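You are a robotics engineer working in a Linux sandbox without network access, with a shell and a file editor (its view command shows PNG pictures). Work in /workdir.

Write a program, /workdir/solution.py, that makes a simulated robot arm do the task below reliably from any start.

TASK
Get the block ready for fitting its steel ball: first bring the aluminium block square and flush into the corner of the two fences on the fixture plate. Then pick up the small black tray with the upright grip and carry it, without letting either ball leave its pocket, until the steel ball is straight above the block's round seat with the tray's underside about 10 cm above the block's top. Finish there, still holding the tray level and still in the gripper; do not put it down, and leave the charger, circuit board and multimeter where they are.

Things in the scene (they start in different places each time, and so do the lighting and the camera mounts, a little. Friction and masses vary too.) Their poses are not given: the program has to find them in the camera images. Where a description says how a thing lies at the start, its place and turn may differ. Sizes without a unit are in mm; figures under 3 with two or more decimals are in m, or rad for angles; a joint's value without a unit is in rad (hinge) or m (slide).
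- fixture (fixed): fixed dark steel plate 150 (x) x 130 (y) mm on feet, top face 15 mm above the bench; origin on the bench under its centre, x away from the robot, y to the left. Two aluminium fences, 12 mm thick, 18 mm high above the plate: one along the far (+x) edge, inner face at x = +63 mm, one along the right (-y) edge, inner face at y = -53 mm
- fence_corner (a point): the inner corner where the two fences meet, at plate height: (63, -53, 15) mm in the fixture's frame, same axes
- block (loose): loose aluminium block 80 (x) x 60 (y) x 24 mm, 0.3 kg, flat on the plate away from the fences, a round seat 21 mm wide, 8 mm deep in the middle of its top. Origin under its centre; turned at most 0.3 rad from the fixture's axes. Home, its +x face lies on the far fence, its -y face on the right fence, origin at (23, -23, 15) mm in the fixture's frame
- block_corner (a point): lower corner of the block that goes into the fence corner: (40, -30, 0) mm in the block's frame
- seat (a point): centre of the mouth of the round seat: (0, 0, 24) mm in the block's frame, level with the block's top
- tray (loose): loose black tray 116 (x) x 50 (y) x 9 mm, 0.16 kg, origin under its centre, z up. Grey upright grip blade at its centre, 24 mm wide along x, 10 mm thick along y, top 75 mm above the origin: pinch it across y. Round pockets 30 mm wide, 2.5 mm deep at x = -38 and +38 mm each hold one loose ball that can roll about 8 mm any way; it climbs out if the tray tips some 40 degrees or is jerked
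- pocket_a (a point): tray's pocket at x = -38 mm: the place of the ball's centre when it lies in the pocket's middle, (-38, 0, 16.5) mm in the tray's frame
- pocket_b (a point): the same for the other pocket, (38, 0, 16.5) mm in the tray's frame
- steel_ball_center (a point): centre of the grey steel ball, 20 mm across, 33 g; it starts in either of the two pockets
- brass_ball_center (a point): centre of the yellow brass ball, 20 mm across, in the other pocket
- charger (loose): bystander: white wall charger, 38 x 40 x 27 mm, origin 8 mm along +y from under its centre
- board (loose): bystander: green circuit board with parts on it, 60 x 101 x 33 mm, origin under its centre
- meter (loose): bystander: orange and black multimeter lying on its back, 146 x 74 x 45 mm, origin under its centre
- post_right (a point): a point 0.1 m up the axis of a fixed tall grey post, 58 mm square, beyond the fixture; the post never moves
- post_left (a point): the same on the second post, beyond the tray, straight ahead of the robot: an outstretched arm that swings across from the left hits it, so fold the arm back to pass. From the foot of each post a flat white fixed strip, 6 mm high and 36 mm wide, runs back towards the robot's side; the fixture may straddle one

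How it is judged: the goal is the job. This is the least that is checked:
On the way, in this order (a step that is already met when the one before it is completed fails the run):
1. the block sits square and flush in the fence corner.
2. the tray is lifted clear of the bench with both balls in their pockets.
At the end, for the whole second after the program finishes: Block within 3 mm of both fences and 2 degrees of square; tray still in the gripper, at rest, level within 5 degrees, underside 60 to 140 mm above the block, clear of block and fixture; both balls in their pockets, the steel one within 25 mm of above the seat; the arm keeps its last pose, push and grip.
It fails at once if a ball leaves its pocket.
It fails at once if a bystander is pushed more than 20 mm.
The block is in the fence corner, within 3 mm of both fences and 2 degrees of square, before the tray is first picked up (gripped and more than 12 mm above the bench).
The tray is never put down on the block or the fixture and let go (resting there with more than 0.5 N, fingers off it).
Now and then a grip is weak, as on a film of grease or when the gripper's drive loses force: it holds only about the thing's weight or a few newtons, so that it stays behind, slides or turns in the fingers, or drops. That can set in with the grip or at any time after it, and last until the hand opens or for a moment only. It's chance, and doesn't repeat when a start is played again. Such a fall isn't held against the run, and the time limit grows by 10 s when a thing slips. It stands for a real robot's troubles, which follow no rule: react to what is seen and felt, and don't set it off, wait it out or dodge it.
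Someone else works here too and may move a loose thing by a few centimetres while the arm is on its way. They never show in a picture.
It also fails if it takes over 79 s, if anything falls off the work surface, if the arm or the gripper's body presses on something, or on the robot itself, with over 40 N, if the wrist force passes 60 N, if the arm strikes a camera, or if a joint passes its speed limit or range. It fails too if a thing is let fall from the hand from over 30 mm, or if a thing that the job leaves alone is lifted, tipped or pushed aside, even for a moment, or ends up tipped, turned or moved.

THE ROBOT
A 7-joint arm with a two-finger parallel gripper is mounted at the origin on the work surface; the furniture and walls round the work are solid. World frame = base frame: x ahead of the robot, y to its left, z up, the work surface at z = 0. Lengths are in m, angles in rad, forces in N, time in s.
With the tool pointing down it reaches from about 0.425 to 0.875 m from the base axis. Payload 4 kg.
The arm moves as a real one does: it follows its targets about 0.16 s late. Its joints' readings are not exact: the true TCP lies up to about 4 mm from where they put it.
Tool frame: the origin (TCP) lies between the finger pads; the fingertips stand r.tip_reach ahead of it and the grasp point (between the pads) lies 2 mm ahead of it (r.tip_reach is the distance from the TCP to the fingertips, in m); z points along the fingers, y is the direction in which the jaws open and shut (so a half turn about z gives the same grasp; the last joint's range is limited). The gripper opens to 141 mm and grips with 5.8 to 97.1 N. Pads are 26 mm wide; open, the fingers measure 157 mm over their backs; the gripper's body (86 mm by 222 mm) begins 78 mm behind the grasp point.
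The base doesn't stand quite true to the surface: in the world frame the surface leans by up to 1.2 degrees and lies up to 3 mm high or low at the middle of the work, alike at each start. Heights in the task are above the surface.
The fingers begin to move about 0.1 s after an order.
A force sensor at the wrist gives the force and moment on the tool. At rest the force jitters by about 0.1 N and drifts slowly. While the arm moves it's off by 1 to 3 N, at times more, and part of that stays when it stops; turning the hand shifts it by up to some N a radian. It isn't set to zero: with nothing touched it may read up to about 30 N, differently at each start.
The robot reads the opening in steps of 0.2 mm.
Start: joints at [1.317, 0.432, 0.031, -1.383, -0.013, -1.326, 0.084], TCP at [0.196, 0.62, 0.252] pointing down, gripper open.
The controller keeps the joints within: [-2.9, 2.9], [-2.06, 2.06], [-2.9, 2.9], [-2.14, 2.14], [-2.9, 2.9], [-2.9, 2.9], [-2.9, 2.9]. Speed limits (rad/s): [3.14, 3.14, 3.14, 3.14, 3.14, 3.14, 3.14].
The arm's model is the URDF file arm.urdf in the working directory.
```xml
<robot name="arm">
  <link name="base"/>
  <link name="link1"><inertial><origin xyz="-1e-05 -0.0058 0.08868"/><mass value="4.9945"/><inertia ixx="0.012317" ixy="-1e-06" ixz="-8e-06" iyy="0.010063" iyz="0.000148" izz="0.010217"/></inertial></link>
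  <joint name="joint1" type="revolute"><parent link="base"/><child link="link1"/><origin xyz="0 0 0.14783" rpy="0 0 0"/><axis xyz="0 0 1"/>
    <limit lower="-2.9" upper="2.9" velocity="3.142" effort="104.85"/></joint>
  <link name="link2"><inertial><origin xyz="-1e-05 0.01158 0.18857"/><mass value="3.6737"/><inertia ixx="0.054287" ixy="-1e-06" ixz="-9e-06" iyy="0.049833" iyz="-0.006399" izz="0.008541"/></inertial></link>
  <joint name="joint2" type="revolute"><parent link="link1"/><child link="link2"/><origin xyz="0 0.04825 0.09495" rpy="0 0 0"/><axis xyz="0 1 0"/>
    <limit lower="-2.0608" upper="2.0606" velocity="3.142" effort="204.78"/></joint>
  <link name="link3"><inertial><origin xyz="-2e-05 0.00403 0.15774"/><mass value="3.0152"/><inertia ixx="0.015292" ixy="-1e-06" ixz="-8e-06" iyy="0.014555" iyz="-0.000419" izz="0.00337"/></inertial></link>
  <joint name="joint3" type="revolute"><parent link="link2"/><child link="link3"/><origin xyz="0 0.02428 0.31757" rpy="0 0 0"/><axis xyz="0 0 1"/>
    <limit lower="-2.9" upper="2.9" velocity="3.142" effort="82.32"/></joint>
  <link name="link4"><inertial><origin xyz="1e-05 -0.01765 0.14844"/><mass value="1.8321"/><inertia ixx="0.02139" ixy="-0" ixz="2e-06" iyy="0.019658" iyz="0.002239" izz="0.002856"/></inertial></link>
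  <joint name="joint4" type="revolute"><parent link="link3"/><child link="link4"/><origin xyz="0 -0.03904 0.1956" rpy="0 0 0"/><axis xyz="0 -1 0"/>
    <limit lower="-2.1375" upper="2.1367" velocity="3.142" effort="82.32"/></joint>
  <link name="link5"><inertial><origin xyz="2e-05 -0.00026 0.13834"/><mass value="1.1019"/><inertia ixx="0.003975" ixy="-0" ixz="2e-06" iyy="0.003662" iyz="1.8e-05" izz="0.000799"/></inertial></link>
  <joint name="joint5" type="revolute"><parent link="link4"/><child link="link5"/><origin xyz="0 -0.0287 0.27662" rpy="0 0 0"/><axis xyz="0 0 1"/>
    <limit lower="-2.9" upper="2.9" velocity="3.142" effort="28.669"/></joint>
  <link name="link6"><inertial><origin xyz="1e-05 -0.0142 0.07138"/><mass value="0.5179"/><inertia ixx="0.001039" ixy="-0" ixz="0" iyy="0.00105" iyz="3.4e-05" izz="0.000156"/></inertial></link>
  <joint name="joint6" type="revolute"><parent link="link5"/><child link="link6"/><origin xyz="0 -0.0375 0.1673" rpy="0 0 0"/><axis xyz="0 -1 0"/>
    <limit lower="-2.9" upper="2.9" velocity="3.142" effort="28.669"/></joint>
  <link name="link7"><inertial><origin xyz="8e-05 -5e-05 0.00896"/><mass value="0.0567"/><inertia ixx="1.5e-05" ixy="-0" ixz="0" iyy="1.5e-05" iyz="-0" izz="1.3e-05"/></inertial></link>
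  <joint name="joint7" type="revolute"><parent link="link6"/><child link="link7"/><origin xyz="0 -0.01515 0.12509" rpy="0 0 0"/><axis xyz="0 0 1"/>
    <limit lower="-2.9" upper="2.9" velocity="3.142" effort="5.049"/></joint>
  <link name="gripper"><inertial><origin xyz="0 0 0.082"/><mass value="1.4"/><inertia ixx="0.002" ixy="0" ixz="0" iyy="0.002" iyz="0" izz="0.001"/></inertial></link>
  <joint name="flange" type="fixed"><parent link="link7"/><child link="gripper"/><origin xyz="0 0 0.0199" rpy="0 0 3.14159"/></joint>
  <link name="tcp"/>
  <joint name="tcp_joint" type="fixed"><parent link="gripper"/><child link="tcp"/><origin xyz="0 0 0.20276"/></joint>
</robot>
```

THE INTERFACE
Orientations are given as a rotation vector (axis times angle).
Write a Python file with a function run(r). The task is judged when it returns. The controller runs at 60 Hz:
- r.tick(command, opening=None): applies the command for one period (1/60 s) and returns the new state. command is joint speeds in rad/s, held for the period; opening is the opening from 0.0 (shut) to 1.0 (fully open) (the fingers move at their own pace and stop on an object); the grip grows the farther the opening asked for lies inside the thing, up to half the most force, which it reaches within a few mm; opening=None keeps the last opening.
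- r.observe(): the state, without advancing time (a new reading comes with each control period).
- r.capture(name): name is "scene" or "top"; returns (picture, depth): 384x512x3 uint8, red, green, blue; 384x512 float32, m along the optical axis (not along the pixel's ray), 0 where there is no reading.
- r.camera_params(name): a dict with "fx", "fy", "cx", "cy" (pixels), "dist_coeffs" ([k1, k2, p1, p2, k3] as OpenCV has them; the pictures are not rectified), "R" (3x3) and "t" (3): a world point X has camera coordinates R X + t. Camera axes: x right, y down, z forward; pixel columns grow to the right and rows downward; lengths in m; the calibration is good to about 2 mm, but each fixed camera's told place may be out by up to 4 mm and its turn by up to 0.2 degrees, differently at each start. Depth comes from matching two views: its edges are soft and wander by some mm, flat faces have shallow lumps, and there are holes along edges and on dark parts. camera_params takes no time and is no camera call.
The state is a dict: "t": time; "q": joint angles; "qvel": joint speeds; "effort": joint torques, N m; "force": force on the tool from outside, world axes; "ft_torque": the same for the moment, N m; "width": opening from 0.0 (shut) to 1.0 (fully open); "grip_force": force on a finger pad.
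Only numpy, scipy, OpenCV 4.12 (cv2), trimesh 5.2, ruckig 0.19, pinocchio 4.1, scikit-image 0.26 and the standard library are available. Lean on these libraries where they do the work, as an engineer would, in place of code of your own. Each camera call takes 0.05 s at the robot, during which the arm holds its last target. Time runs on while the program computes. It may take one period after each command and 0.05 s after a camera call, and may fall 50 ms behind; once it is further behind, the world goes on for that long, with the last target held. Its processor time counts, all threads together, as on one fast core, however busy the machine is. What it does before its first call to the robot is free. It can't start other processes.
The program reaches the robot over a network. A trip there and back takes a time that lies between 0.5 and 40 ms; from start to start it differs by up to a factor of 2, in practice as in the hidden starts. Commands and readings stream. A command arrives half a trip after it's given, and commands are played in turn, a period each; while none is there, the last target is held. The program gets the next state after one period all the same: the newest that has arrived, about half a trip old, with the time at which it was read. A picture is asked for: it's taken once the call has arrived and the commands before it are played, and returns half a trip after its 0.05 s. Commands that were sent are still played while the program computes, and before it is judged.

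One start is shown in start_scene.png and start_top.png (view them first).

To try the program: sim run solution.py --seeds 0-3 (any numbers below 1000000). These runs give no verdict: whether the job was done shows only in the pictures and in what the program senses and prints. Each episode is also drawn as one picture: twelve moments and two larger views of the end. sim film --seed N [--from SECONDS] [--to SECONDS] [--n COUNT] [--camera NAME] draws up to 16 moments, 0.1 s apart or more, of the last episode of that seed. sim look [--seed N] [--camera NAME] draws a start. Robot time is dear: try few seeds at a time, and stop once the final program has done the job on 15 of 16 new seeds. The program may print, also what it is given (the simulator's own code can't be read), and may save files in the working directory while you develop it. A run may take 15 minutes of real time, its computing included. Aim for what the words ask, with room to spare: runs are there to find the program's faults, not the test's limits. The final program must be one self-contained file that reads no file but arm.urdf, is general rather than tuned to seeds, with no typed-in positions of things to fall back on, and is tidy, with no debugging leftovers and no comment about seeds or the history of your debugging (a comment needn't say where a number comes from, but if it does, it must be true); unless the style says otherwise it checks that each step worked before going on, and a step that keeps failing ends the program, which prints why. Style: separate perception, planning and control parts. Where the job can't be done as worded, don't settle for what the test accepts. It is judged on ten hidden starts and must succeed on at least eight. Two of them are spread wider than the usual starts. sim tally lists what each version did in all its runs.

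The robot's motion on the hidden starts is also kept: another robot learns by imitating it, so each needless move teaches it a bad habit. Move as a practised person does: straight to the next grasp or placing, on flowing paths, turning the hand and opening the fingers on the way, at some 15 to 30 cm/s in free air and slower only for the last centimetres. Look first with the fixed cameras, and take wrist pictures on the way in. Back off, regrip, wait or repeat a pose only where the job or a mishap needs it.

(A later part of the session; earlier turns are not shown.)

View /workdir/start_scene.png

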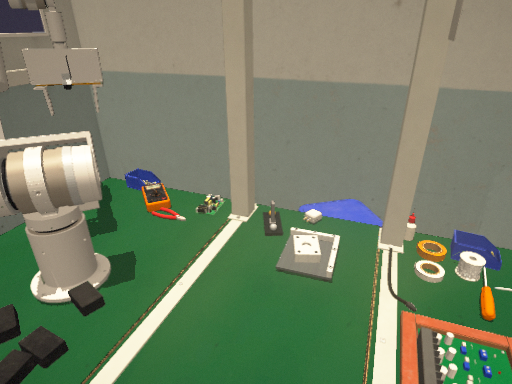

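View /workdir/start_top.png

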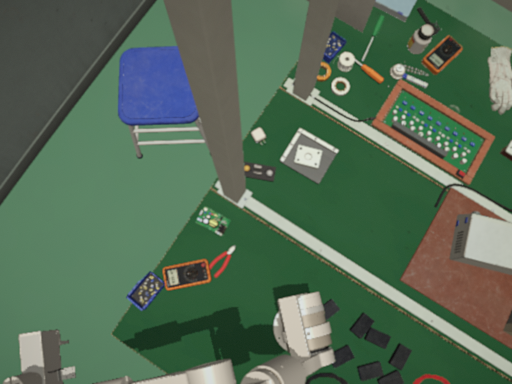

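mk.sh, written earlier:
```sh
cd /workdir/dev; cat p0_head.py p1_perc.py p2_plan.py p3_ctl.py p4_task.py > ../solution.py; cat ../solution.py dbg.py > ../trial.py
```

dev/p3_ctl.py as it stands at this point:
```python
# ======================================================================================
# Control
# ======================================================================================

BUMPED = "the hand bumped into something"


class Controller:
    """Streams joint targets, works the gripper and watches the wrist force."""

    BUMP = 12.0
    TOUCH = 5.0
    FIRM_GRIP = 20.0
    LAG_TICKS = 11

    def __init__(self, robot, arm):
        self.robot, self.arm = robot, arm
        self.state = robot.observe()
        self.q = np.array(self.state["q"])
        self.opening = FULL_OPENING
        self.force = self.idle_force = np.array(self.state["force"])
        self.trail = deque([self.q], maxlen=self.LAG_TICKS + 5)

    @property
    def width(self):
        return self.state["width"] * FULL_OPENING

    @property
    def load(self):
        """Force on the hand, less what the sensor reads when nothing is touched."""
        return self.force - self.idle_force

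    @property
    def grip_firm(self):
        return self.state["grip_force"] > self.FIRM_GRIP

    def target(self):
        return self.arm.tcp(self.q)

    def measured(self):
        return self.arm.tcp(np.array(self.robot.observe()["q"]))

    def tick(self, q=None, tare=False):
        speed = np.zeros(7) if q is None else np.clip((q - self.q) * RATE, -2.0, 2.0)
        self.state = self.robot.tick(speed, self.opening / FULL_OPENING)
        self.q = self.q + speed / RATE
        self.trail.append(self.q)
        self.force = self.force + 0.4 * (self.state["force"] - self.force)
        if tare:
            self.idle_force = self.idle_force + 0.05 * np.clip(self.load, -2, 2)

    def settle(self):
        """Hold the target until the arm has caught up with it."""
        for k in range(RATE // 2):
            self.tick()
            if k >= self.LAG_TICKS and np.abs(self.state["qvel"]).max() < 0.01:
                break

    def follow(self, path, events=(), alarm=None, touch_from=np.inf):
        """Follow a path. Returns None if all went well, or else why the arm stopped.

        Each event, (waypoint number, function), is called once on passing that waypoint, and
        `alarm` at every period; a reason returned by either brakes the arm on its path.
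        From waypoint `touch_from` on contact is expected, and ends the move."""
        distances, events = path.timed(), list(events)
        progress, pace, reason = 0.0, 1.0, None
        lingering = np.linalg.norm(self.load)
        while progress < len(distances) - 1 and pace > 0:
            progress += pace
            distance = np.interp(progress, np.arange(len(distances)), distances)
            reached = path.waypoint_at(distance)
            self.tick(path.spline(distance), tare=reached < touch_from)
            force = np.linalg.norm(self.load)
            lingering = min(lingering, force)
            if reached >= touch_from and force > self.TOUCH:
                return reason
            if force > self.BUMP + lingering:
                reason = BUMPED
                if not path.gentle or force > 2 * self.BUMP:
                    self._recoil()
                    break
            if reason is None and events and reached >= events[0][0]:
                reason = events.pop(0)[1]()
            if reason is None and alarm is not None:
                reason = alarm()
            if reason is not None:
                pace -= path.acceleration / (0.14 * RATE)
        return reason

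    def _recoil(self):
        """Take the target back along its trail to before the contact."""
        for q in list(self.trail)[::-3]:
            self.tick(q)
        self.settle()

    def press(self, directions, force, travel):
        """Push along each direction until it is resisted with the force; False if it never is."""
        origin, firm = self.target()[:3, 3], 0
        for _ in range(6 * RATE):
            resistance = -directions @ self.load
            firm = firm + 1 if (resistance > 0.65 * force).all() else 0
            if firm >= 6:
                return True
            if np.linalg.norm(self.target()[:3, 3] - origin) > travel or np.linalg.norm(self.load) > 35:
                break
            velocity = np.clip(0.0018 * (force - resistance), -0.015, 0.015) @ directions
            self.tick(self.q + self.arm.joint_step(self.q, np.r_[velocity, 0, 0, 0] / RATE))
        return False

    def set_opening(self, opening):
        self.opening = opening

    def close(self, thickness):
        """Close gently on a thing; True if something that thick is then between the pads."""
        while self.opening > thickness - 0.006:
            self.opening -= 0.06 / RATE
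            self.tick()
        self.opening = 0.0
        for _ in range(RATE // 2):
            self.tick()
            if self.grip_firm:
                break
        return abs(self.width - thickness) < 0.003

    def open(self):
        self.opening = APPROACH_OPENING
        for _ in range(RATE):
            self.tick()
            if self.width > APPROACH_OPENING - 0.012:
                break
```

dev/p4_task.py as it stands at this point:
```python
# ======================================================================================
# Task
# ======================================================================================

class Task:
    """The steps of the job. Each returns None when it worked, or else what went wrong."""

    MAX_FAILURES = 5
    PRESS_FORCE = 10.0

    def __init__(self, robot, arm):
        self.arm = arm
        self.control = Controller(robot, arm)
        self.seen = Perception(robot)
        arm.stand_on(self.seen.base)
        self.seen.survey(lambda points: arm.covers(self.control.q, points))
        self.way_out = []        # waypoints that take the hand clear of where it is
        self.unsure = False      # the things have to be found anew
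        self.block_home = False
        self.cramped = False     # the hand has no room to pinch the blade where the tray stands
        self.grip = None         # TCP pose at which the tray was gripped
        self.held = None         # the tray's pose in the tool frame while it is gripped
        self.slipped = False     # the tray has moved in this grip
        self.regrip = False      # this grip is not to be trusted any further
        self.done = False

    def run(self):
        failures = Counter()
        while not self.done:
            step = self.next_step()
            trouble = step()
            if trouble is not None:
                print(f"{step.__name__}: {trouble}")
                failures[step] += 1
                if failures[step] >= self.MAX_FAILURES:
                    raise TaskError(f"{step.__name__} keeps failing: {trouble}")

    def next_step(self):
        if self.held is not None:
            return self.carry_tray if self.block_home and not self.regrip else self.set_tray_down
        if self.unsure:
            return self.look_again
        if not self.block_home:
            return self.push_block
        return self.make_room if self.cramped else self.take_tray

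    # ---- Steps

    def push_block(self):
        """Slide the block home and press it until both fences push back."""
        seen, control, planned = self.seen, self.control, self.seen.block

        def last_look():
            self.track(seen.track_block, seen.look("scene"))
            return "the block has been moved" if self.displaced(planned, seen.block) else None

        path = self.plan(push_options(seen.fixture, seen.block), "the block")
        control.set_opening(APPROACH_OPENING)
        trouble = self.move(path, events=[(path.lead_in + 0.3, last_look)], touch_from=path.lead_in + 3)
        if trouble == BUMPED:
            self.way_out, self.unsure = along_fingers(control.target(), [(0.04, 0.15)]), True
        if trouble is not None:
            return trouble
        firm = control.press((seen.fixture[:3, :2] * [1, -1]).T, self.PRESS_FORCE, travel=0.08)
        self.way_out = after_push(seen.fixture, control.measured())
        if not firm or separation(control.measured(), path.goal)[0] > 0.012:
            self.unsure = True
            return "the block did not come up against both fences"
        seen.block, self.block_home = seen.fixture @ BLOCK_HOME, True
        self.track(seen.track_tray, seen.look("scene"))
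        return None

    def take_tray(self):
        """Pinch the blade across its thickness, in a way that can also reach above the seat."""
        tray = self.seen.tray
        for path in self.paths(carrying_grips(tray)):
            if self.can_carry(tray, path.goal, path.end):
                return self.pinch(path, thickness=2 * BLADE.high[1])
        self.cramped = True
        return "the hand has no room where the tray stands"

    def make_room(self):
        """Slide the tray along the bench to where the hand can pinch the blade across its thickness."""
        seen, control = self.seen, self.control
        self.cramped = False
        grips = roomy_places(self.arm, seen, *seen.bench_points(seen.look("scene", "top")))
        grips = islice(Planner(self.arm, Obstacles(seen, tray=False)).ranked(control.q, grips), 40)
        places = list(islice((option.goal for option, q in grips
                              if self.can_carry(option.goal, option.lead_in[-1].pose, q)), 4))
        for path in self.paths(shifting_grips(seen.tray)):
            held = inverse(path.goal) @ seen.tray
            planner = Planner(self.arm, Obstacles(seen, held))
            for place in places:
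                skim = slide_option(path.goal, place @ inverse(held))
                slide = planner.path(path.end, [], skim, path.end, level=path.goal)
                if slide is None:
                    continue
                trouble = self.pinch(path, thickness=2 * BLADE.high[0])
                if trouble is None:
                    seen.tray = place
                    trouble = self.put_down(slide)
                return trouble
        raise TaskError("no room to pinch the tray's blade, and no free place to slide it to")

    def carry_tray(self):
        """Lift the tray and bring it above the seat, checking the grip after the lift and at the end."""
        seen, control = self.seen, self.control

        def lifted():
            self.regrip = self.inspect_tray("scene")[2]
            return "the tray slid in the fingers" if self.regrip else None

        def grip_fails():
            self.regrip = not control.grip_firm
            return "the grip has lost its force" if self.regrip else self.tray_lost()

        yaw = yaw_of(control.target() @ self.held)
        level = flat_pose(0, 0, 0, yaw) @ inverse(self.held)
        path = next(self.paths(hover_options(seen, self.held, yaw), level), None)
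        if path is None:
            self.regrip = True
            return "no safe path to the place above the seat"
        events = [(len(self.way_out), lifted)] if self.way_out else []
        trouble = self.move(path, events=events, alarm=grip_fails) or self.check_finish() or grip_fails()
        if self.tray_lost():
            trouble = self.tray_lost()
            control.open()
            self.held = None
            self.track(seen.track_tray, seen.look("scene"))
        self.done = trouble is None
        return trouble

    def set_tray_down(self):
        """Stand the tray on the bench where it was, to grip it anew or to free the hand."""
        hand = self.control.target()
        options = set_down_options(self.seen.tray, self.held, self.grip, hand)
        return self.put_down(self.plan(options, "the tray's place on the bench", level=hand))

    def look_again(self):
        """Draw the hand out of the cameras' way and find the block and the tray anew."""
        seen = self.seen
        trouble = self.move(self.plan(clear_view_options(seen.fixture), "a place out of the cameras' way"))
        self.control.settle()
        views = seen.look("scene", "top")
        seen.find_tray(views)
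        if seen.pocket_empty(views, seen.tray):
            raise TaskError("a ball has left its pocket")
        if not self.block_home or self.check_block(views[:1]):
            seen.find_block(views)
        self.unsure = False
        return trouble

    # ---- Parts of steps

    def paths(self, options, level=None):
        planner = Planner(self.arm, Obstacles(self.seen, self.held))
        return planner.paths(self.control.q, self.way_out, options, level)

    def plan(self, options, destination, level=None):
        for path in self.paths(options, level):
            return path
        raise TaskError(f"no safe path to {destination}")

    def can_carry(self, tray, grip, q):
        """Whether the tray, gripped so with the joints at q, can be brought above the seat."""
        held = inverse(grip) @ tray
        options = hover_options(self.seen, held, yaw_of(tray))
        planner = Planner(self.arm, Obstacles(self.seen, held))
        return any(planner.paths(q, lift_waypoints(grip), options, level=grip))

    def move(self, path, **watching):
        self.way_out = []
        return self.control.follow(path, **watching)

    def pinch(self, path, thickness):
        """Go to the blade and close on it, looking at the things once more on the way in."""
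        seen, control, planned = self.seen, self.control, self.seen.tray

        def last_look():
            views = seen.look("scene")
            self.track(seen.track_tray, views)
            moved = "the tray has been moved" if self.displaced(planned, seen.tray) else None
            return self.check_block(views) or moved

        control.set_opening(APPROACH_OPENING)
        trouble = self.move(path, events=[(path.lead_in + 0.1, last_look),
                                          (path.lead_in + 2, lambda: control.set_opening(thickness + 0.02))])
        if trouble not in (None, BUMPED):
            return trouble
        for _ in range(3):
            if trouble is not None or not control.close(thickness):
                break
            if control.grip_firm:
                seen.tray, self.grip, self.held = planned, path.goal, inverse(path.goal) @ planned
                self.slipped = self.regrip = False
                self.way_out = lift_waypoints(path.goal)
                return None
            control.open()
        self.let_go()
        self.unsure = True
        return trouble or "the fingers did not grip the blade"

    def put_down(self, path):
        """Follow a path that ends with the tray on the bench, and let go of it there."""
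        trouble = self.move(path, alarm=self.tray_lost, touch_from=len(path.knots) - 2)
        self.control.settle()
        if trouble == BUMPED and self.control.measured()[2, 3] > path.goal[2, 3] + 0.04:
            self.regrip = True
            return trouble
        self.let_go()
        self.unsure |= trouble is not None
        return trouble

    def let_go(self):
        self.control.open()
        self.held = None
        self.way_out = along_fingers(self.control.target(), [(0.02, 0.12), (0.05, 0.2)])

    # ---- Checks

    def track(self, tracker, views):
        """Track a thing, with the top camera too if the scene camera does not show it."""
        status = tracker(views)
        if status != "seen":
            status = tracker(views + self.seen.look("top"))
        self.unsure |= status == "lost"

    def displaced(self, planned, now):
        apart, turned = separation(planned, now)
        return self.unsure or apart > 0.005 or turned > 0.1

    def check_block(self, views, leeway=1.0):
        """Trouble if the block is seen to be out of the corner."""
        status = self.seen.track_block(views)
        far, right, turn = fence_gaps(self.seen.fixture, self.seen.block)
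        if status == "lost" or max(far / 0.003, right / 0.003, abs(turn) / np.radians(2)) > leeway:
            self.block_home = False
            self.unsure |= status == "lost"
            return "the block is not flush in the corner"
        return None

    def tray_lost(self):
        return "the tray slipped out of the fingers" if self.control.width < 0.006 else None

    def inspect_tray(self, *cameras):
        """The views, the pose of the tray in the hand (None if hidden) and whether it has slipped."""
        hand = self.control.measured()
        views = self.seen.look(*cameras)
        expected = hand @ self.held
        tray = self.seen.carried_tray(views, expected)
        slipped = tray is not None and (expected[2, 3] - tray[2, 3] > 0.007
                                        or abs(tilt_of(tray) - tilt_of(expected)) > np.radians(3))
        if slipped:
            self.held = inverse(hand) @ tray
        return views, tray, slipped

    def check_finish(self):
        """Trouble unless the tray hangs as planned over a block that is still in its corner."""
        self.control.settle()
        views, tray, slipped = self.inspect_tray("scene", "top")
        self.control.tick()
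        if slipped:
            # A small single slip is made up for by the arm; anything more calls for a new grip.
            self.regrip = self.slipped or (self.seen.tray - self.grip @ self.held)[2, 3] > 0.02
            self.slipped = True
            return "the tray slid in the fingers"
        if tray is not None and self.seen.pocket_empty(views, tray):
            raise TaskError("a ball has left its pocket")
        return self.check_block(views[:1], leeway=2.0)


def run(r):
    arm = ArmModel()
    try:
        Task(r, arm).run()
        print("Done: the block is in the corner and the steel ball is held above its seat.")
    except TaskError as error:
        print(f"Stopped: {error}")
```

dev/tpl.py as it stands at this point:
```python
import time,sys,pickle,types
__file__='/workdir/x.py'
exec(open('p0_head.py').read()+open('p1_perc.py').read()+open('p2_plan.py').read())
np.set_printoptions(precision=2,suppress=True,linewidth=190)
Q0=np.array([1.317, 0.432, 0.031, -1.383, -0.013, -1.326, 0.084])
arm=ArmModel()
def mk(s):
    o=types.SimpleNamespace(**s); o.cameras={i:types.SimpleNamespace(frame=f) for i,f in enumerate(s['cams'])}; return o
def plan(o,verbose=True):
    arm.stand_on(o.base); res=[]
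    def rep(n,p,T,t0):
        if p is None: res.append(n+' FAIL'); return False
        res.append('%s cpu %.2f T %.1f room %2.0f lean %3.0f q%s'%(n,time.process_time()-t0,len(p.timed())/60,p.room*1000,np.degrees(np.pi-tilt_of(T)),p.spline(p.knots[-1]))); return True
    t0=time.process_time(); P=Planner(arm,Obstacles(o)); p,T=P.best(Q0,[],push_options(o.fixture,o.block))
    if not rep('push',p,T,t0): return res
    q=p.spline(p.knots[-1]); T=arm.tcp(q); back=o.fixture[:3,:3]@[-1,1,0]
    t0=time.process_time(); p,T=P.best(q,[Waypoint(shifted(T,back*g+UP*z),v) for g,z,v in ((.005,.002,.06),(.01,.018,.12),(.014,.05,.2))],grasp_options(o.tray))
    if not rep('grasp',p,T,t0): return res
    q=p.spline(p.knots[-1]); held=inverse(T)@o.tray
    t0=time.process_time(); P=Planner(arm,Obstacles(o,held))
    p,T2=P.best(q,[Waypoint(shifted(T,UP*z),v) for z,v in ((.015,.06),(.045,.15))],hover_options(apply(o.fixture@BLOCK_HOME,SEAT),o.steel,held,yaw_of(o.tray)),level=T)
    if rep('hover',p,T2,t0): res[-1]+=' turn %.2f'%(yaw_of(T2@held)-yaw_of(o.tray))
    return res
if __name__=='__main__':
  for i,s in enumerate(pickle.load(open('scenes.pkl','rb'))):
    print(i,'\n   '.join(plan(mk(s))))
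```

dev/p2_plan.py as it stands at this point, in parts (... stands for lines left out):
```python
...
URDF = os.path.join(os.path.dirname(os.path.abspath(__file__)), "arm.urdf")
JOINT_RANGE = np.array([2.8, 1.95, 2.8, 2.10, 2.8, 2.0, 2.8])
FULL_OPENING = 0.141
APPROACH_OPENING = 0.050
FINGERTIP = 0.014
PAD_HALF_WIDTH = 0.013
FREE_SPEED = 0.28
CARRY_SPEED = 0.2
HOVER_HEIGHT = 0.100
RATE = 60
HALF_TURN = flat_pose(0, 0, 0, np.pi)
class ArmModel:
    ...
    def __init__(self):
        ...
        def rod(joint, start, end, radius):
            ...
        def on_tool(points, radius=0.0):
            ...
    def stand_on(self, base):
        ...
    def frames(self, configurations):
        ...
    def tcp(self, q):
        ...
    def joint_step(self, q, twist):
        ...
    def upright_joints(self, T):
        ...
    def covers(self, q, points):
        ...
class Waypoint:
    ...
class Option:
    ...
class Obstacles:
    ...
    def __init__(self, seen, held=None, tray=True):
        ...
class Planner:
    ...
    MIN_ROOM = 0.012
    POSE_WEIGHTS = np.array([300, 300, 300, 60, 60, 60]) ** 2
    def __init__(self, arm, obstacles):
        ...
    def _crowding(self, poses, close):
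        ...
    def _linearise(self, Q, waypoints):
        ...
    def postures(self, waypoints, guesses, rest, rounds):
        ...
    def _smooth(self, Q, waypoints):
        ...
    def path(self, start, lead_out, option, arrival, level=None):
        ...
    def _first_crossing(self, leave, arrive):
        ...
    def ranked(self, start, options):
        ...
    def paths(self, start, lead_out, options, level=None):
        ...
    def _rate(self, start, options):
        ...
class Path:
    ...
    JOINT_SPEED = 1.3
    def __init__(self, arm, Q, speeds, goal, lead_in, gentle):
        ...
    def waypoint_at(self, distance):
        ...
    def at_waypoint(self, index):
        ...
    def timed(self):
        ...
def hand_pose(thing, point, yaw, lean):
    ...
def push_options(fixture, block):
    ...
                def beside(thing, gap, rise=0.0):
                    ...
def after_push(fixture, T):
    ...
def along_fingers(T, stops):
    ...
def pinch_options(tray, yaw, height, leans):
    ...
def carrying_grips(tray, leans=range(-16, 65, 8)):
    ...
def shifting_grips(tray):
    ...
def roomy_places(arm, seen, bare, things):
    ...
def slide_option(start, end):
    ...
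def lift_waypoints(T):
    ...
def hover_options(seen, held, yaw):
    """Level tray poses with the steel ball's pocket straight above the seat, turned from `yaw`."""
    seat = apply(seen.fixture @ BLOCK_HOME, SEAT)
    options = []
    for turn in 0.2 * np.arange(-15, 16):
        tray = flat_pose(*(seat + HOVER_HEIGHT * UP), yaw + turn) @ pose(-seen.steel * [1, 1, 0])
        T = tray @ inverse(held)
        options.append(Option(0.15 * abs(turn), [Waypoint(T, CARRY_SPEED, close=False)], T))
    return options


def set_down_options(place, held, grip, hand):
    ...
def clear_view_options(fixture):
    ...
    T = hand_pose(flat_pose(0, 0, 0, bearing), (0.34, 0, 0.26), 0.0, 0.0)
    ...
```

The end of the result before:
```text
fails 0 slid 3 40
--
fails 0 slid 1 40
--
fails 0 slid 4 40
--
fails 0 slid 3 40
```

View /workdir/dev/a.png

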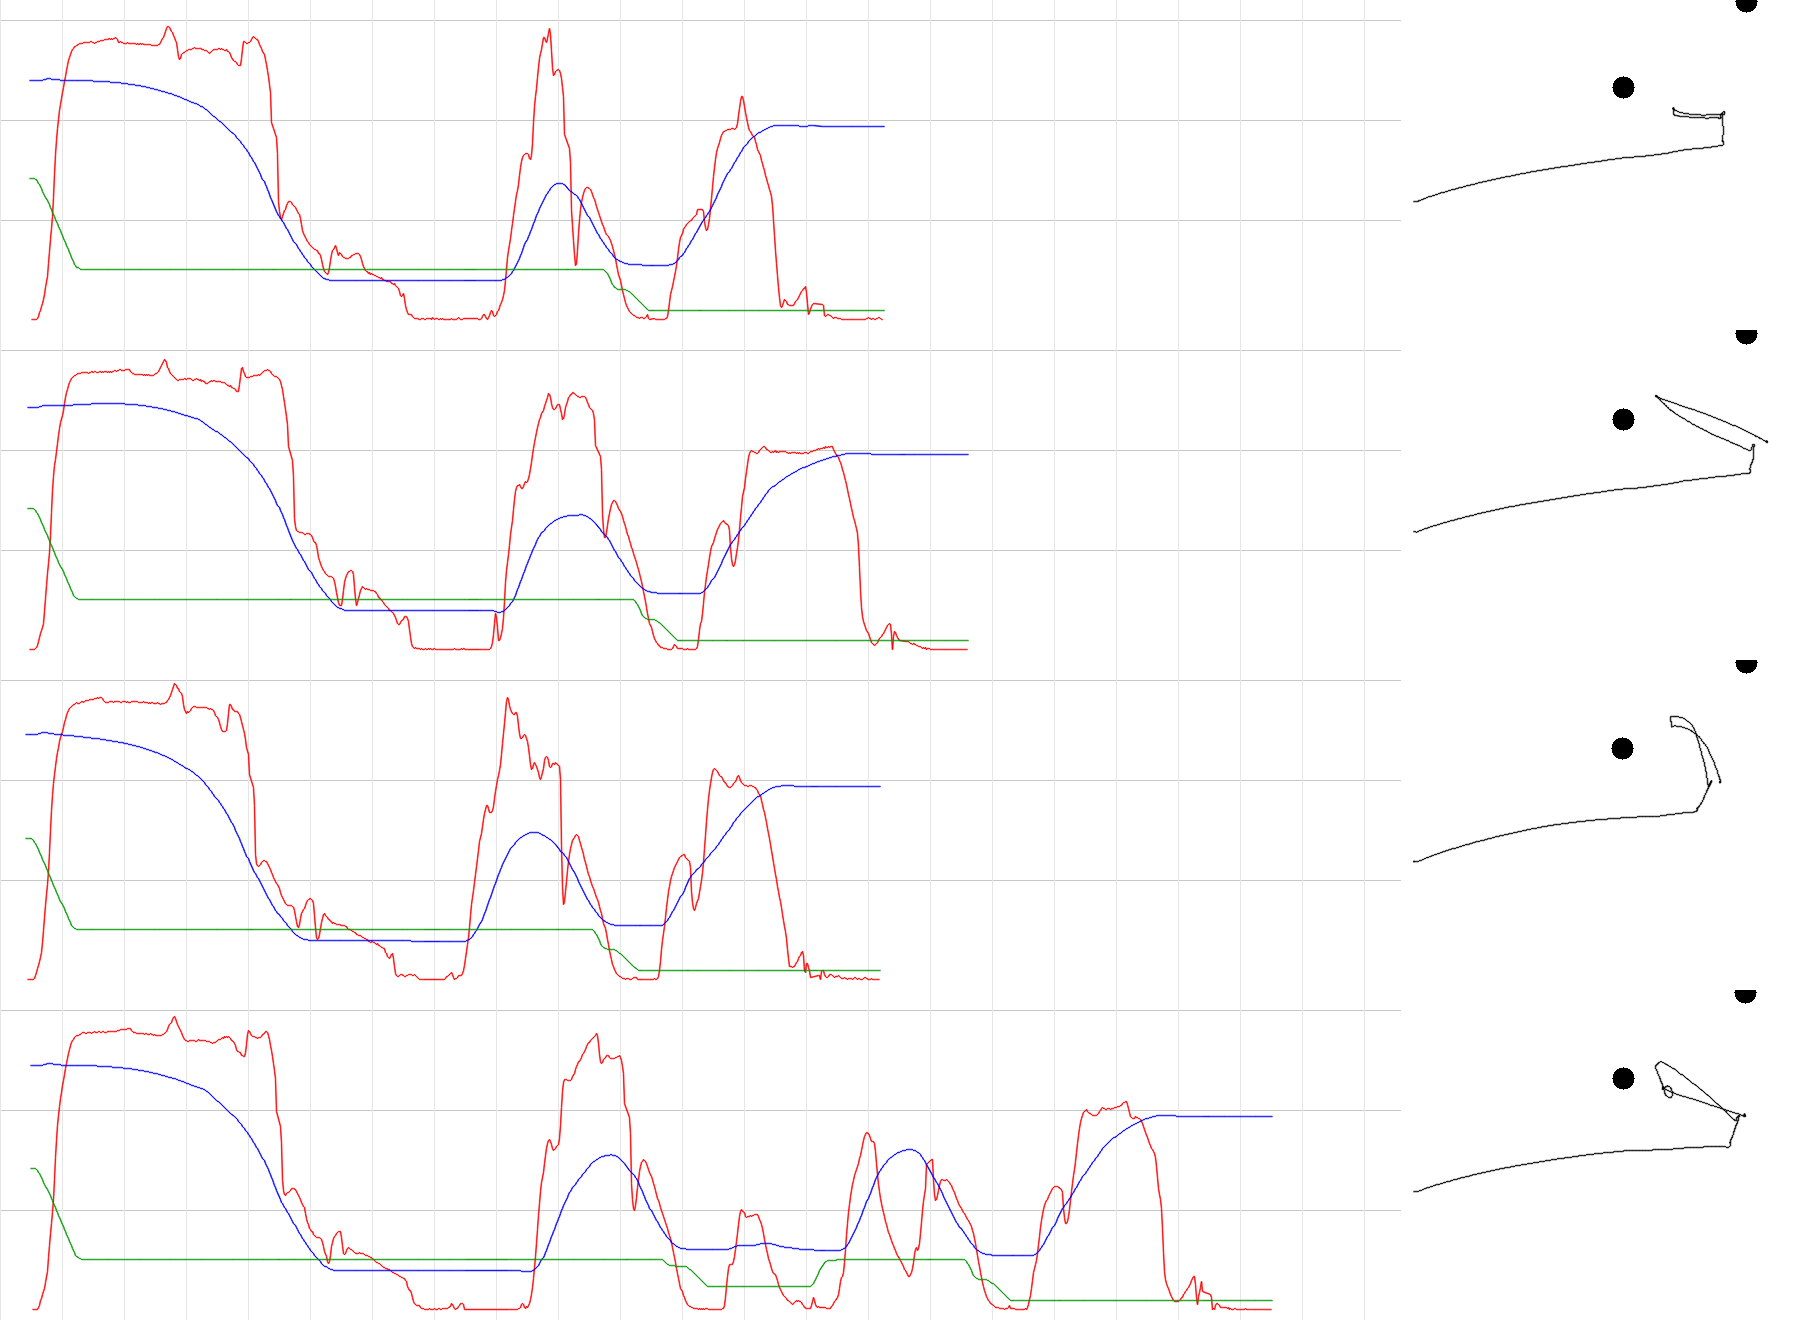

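```bash
cd /workdir/dev; cat > sub.py <<'E'
def sub(f,pairs):
    s=open(f).read()
    for a,b in pairs:
        assert a in s,(f,a)
        s=s.replace(a,b)
    open(f,'w').write(s)
E
python - <<'E'
from sub import sub
sub('p3_ctl.py',[
('''    def settle(self):
        """Hold the target until the arm has caught up with it."""
        for k in range(RATE // 2):
            self.tick()
            if k >= self.LAG_TICKS and np.abs(self.state["qvel"]).max() < 0.01:
                break
''','''    def settle(self, drift=0.003, alarm=None):
        """Hold the target until the TCP has kept within `drift` for as long as the arm lags."""
        places = deque(maxlen=self.LAG_TICKS)
        for _ in range(2 * RATE):
            self.tick()
            places.append(self.measured()[:3, 3])
            if (len(places) == places.maxlen and np.linalg.norm(np.ptp(places, axis=0)) < drift
                    or alarm is not None and alarm()):
                break
'''),
('''            velocity = np.clip(0.0018 * (force - resistance), -0.015, 0.015) @ directions
''','''            velocity = np.clip(0.0024 * (force - resistance), -0.02, 0.02) @ directions
            velocity += 0.0003 * self.load[2] * UP  # bearing down would only add friction
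'''),
])
sub('p4_task.py',[
('''        self.control.settle()
        views, tray, slipped''','''        self.control.settle(drift=0.0005, alarm=self.tray_lost)
        views, tray, slipped'''),
])
sub('p2_plan.py',[("[Waypoint(T, CARRY_SPEED, close=False)], T))","[Waypoint(T, 0.06, close=False)], T))")])
E
cat > inject.py <<'E'


# ---- test-only fault injection
class Faulty:
    """Weak grip faked through the opening command: WEAK=(start s after grip, duration, force, hide reading)"""
    def __init__(s,r): s.r=r; s.t0=None; s.o=None; s.over=False; s.zero=0; s.last=None
    def __getattr__(s,n): return getattr(s.r,n)
    def tick(s,c,o=None):
        st=s.r.observe(); act=False
        if WEAK and not s.over:
            if s.t0 is None and o is not None and o*141<10 and abs(st['width']*141-10)<1 : s.t0=st['t']
            if s.t0 is not None:
                dt=st['t']-s.t0
                if o*141>20 or dt>WEAK[0]+WEAK[1]: s.over=True; print(now(),'## weak over')
                elif dt>=WEAK[0]:
                    if s.o is None: s.o=WEAK[2]; print(now(),'## weak on')
                    o=s.o/141; act=True
                    s.zero=s.zero+1 if st['grip_force']<0.01 and dt>WEAK[0]+0.3 else 0
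                    if s.zero>8: s.over=True; print(now(),'## out')
        st=s.r.tick(c,o)
        if act:
            s.n=getattr(s,'n',0)+1
            if s.n%20==0: print(now(),'## gf %.2f w %.1f'%(st['grip_force'],st['width']*141))
            if WEAK[3]: st=dict(st); st['grip_force']=48.
        return st
_run2=run
def run(r): _run2(Faulty(r))
if MOVE:
    def _sv(s,o,*a): s.block=s.block@flat_pose(*MOVE[0][:2],0,MOVE[0][2])
    wrap(Perception,'survey',_sv)
    def _pb(t,o):
        if o is None and not CUR.get('m1'): CUR['m1']=1; t.seen.tray=t.seen.tray@flat_pose(*MOVE[1][:2],0,MOVE[1][2])
    wrap(Task,'push_block',_pb)
E
cat > inj.sh <<'E'
cd /workdir; (cat trial.py; echo "WEAK=$2; MOVE=$3"; cat dev/inject.py) > fault.py; sim run fault.py --seeds $1
E
sh mk.sh; sh inj.sh 2 "(0,99,9.85,True)" "((-0.02,0.022,0.2),(-0.025,-0.02,0.2))";  sh inj.sh 7 "(1.3,99,9.9,True)" None
```

```text
seed 2: ran (16.37 s, 0.53 s of it while the program computed)
  peaks (forces smoothed over 0.04 s; joint_speed as a share of its limit): {'wrist_N': 16.32, 'joint_speed': 0.43}
  printed:
     0.32 survey fx [ 510.4 -301.4   20.9] gaps [ 39.7  45.6 -15.8] tray [ 470.2 -180.8   17.2] steel -0.038 post [ 62.7 163.5]
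     4.25  block seen 1 [-28.6  87.8] [ 39.6  46.  -16. ]
     4.43 move from  0.40 room 35 lean 0 -> the block has been moved load [-0.4  0.  -0.4]
    push_block: the block has been moved
     5.04  block seen 1 [77.8 85.1] [ 39.1  46.2 -16. ]
     7.06 move from  4.43 room 35 lean 0 -> None load [-4.1  2.7  3.5]
     7.62 press True [8.1 9.6] Fz 5.8 meas [-7.4 -0.3 40.4]
     7.67  tray seen 1 [62.4 59.6] [ 470.4 -180.4   16.9]
     9.15  tray seen 1 [-41.  64.] [ 470.3 -180.4   16.8]
     9.15  block seen 1 [66.  73.5] [-1.3  0.8  0. ]
     9.33 move from  7.78 room 35 lean 0 -> the tray has been moved load [0.3 0.3 0.3]
    take_tray: the tray has been moved
    10.07  tray seen 1 [58.8 60.2] [ 470.4 -180.    15.9]
    10.07  block seen 1 [61.1 75.7] [-2.1  1.1  0.3]
    10.87 move from  9.41 room 17 lean 0 -> None load [-0.3 -0.4 -0.1]
    11.33 ## weak on
    11.35 close True w 9.8 gf 48 [ 0.  -0.2  0.5]
    11.67 ## gf 6.66 w 10.0
    12.00 ## gf 6.67 w 10.0
    12.10  carried [66.2 66.2] d [0.  0.4 1.1] [-0.   0.   0.7] tilt 0.2 pocket-seat [-107.7  123.5    0.1]
    12.38 ## gf 6.68 w 10.0
    12.72 ## gf 6.67 w 10.0
    13.05 ## gf 6.67 w 10.0
    13.38 ## gf 6.67 w 10.0
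    13.47 move from 11.35 room 19 lean 0 -> None load [-0.3 -0.3 -0.1]
    13.72 ## gf 6.67 w 10.0
    13.89  carried [70. 70.] d [0.2 1.1 0.3] [-0.   0.1  0.7] tilt 0.3 pocket-seat [ -2.3  -0.4 101.3]
    13.91  block seen 1 [58.1 67.4] [-1.2  1.1  0.3]
    Done: the block is in the corner and the steel ball is held above its seat.
    14.16 ## gf 6.67 w 10.0
    14.49 ## gf 6.67 w 10.0
    14.82 ## gf 6.67 w 10.0
      after 1 s:15.02  carried [70.8 70.8] d [0.3 1.1 0.2] [-0.   0.1  0.8] tilt 0.3 pocket-seat [ -2.1  -0.6 101.1]
    log 233114
seed 2 drawn, picture: /workdir/pics/film_35_2.png
1 run
seed 7: ran (15.67 s, 0.42 s of it while the program computed)
  peaks (forces smoothed over 0.04 s; joint_speed as a share of its limit): {'wrist_N': 17.76, 'joint_speed': 0.38}
  printed:
     0.33 survey fx [ 488.  -399.4   22.2] gaps [46.5 44.6 11.7] tray [ 480.5 -226.6   35.5] steel 0.038 post [126.4 176.4]
     4.71  block seen 1 [78.7 79.5] [46.1 44.7 11.7]
     6.97 move from  0.42 room 35 lean 0 -> None load [-3.9  2.5  2.4]
     7.22 press True [ 7.7 11.2] Fz 9.7 meas [-6.1  2.  41.5]
     7.28  tray seen 1 [85.2 91. ] [ 480.4 -226.7   35.6]
     8.88  tray seen 1 [87.9 92.5] [ 481.1 -226.3   35.3]
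     8.88  block seen 1 [68.9 76.5] [-0.6  1.1  0.4]
     9.68 move from  7.39 room 34 lean 0 -> None load [-0.1  0.   0.1]
    10.18 close True w 9.8 gf 49 [-0.6  0.3  0.5]
    10.94  carried [54.6 56.7] d [-0.  -2.7  2.3] [-0.  -0.1  0.7] tilt 0.1 pocket-seat [ -6.7 205.6  -0.1]
    11.46 ## weak on
    11.79 ## gf 4.88 w 10.0
    12.12 ## gf 4.89 w 10.0
    12.46 ## gf 4.89 w 10.0
    12.54 move from 10.18 room 35 lean 0 -> None load [-0.1 -0.3 -0.1]
    12.79 ## gf 4.89 w 10.0
    13.12 ## gf 4.89 w 10.0
    13.23  carried [71.9 75.3] d [-0.  -1.7  0. ] [-0.   0.3 -0.4] tilt 0.6 pocket-seat [  0.6  -0.  100.1]
    13.25  block seen 1 [70.8 78.2] [-1.   0.2  0.1]
    Done: the block is in the corner and the steel ball is held above its seat.
    13.57 ## gf 4.89 w 10.0
    13.90 ## gf 4.90 w 10.0
    14.23 ## gf 4.89 w 10.0
      after 1 s:14.37  carried [80.4 80.4] d [-0.1 -1.5  0. ] [ 0.   0.3 -0.2] tilt 0.6 pocket-seat [-1.4 -2.1 99.9]
    log 255203
seed 7 drawn, picture: /workdir/pics/film_36_7.png
1 run
```

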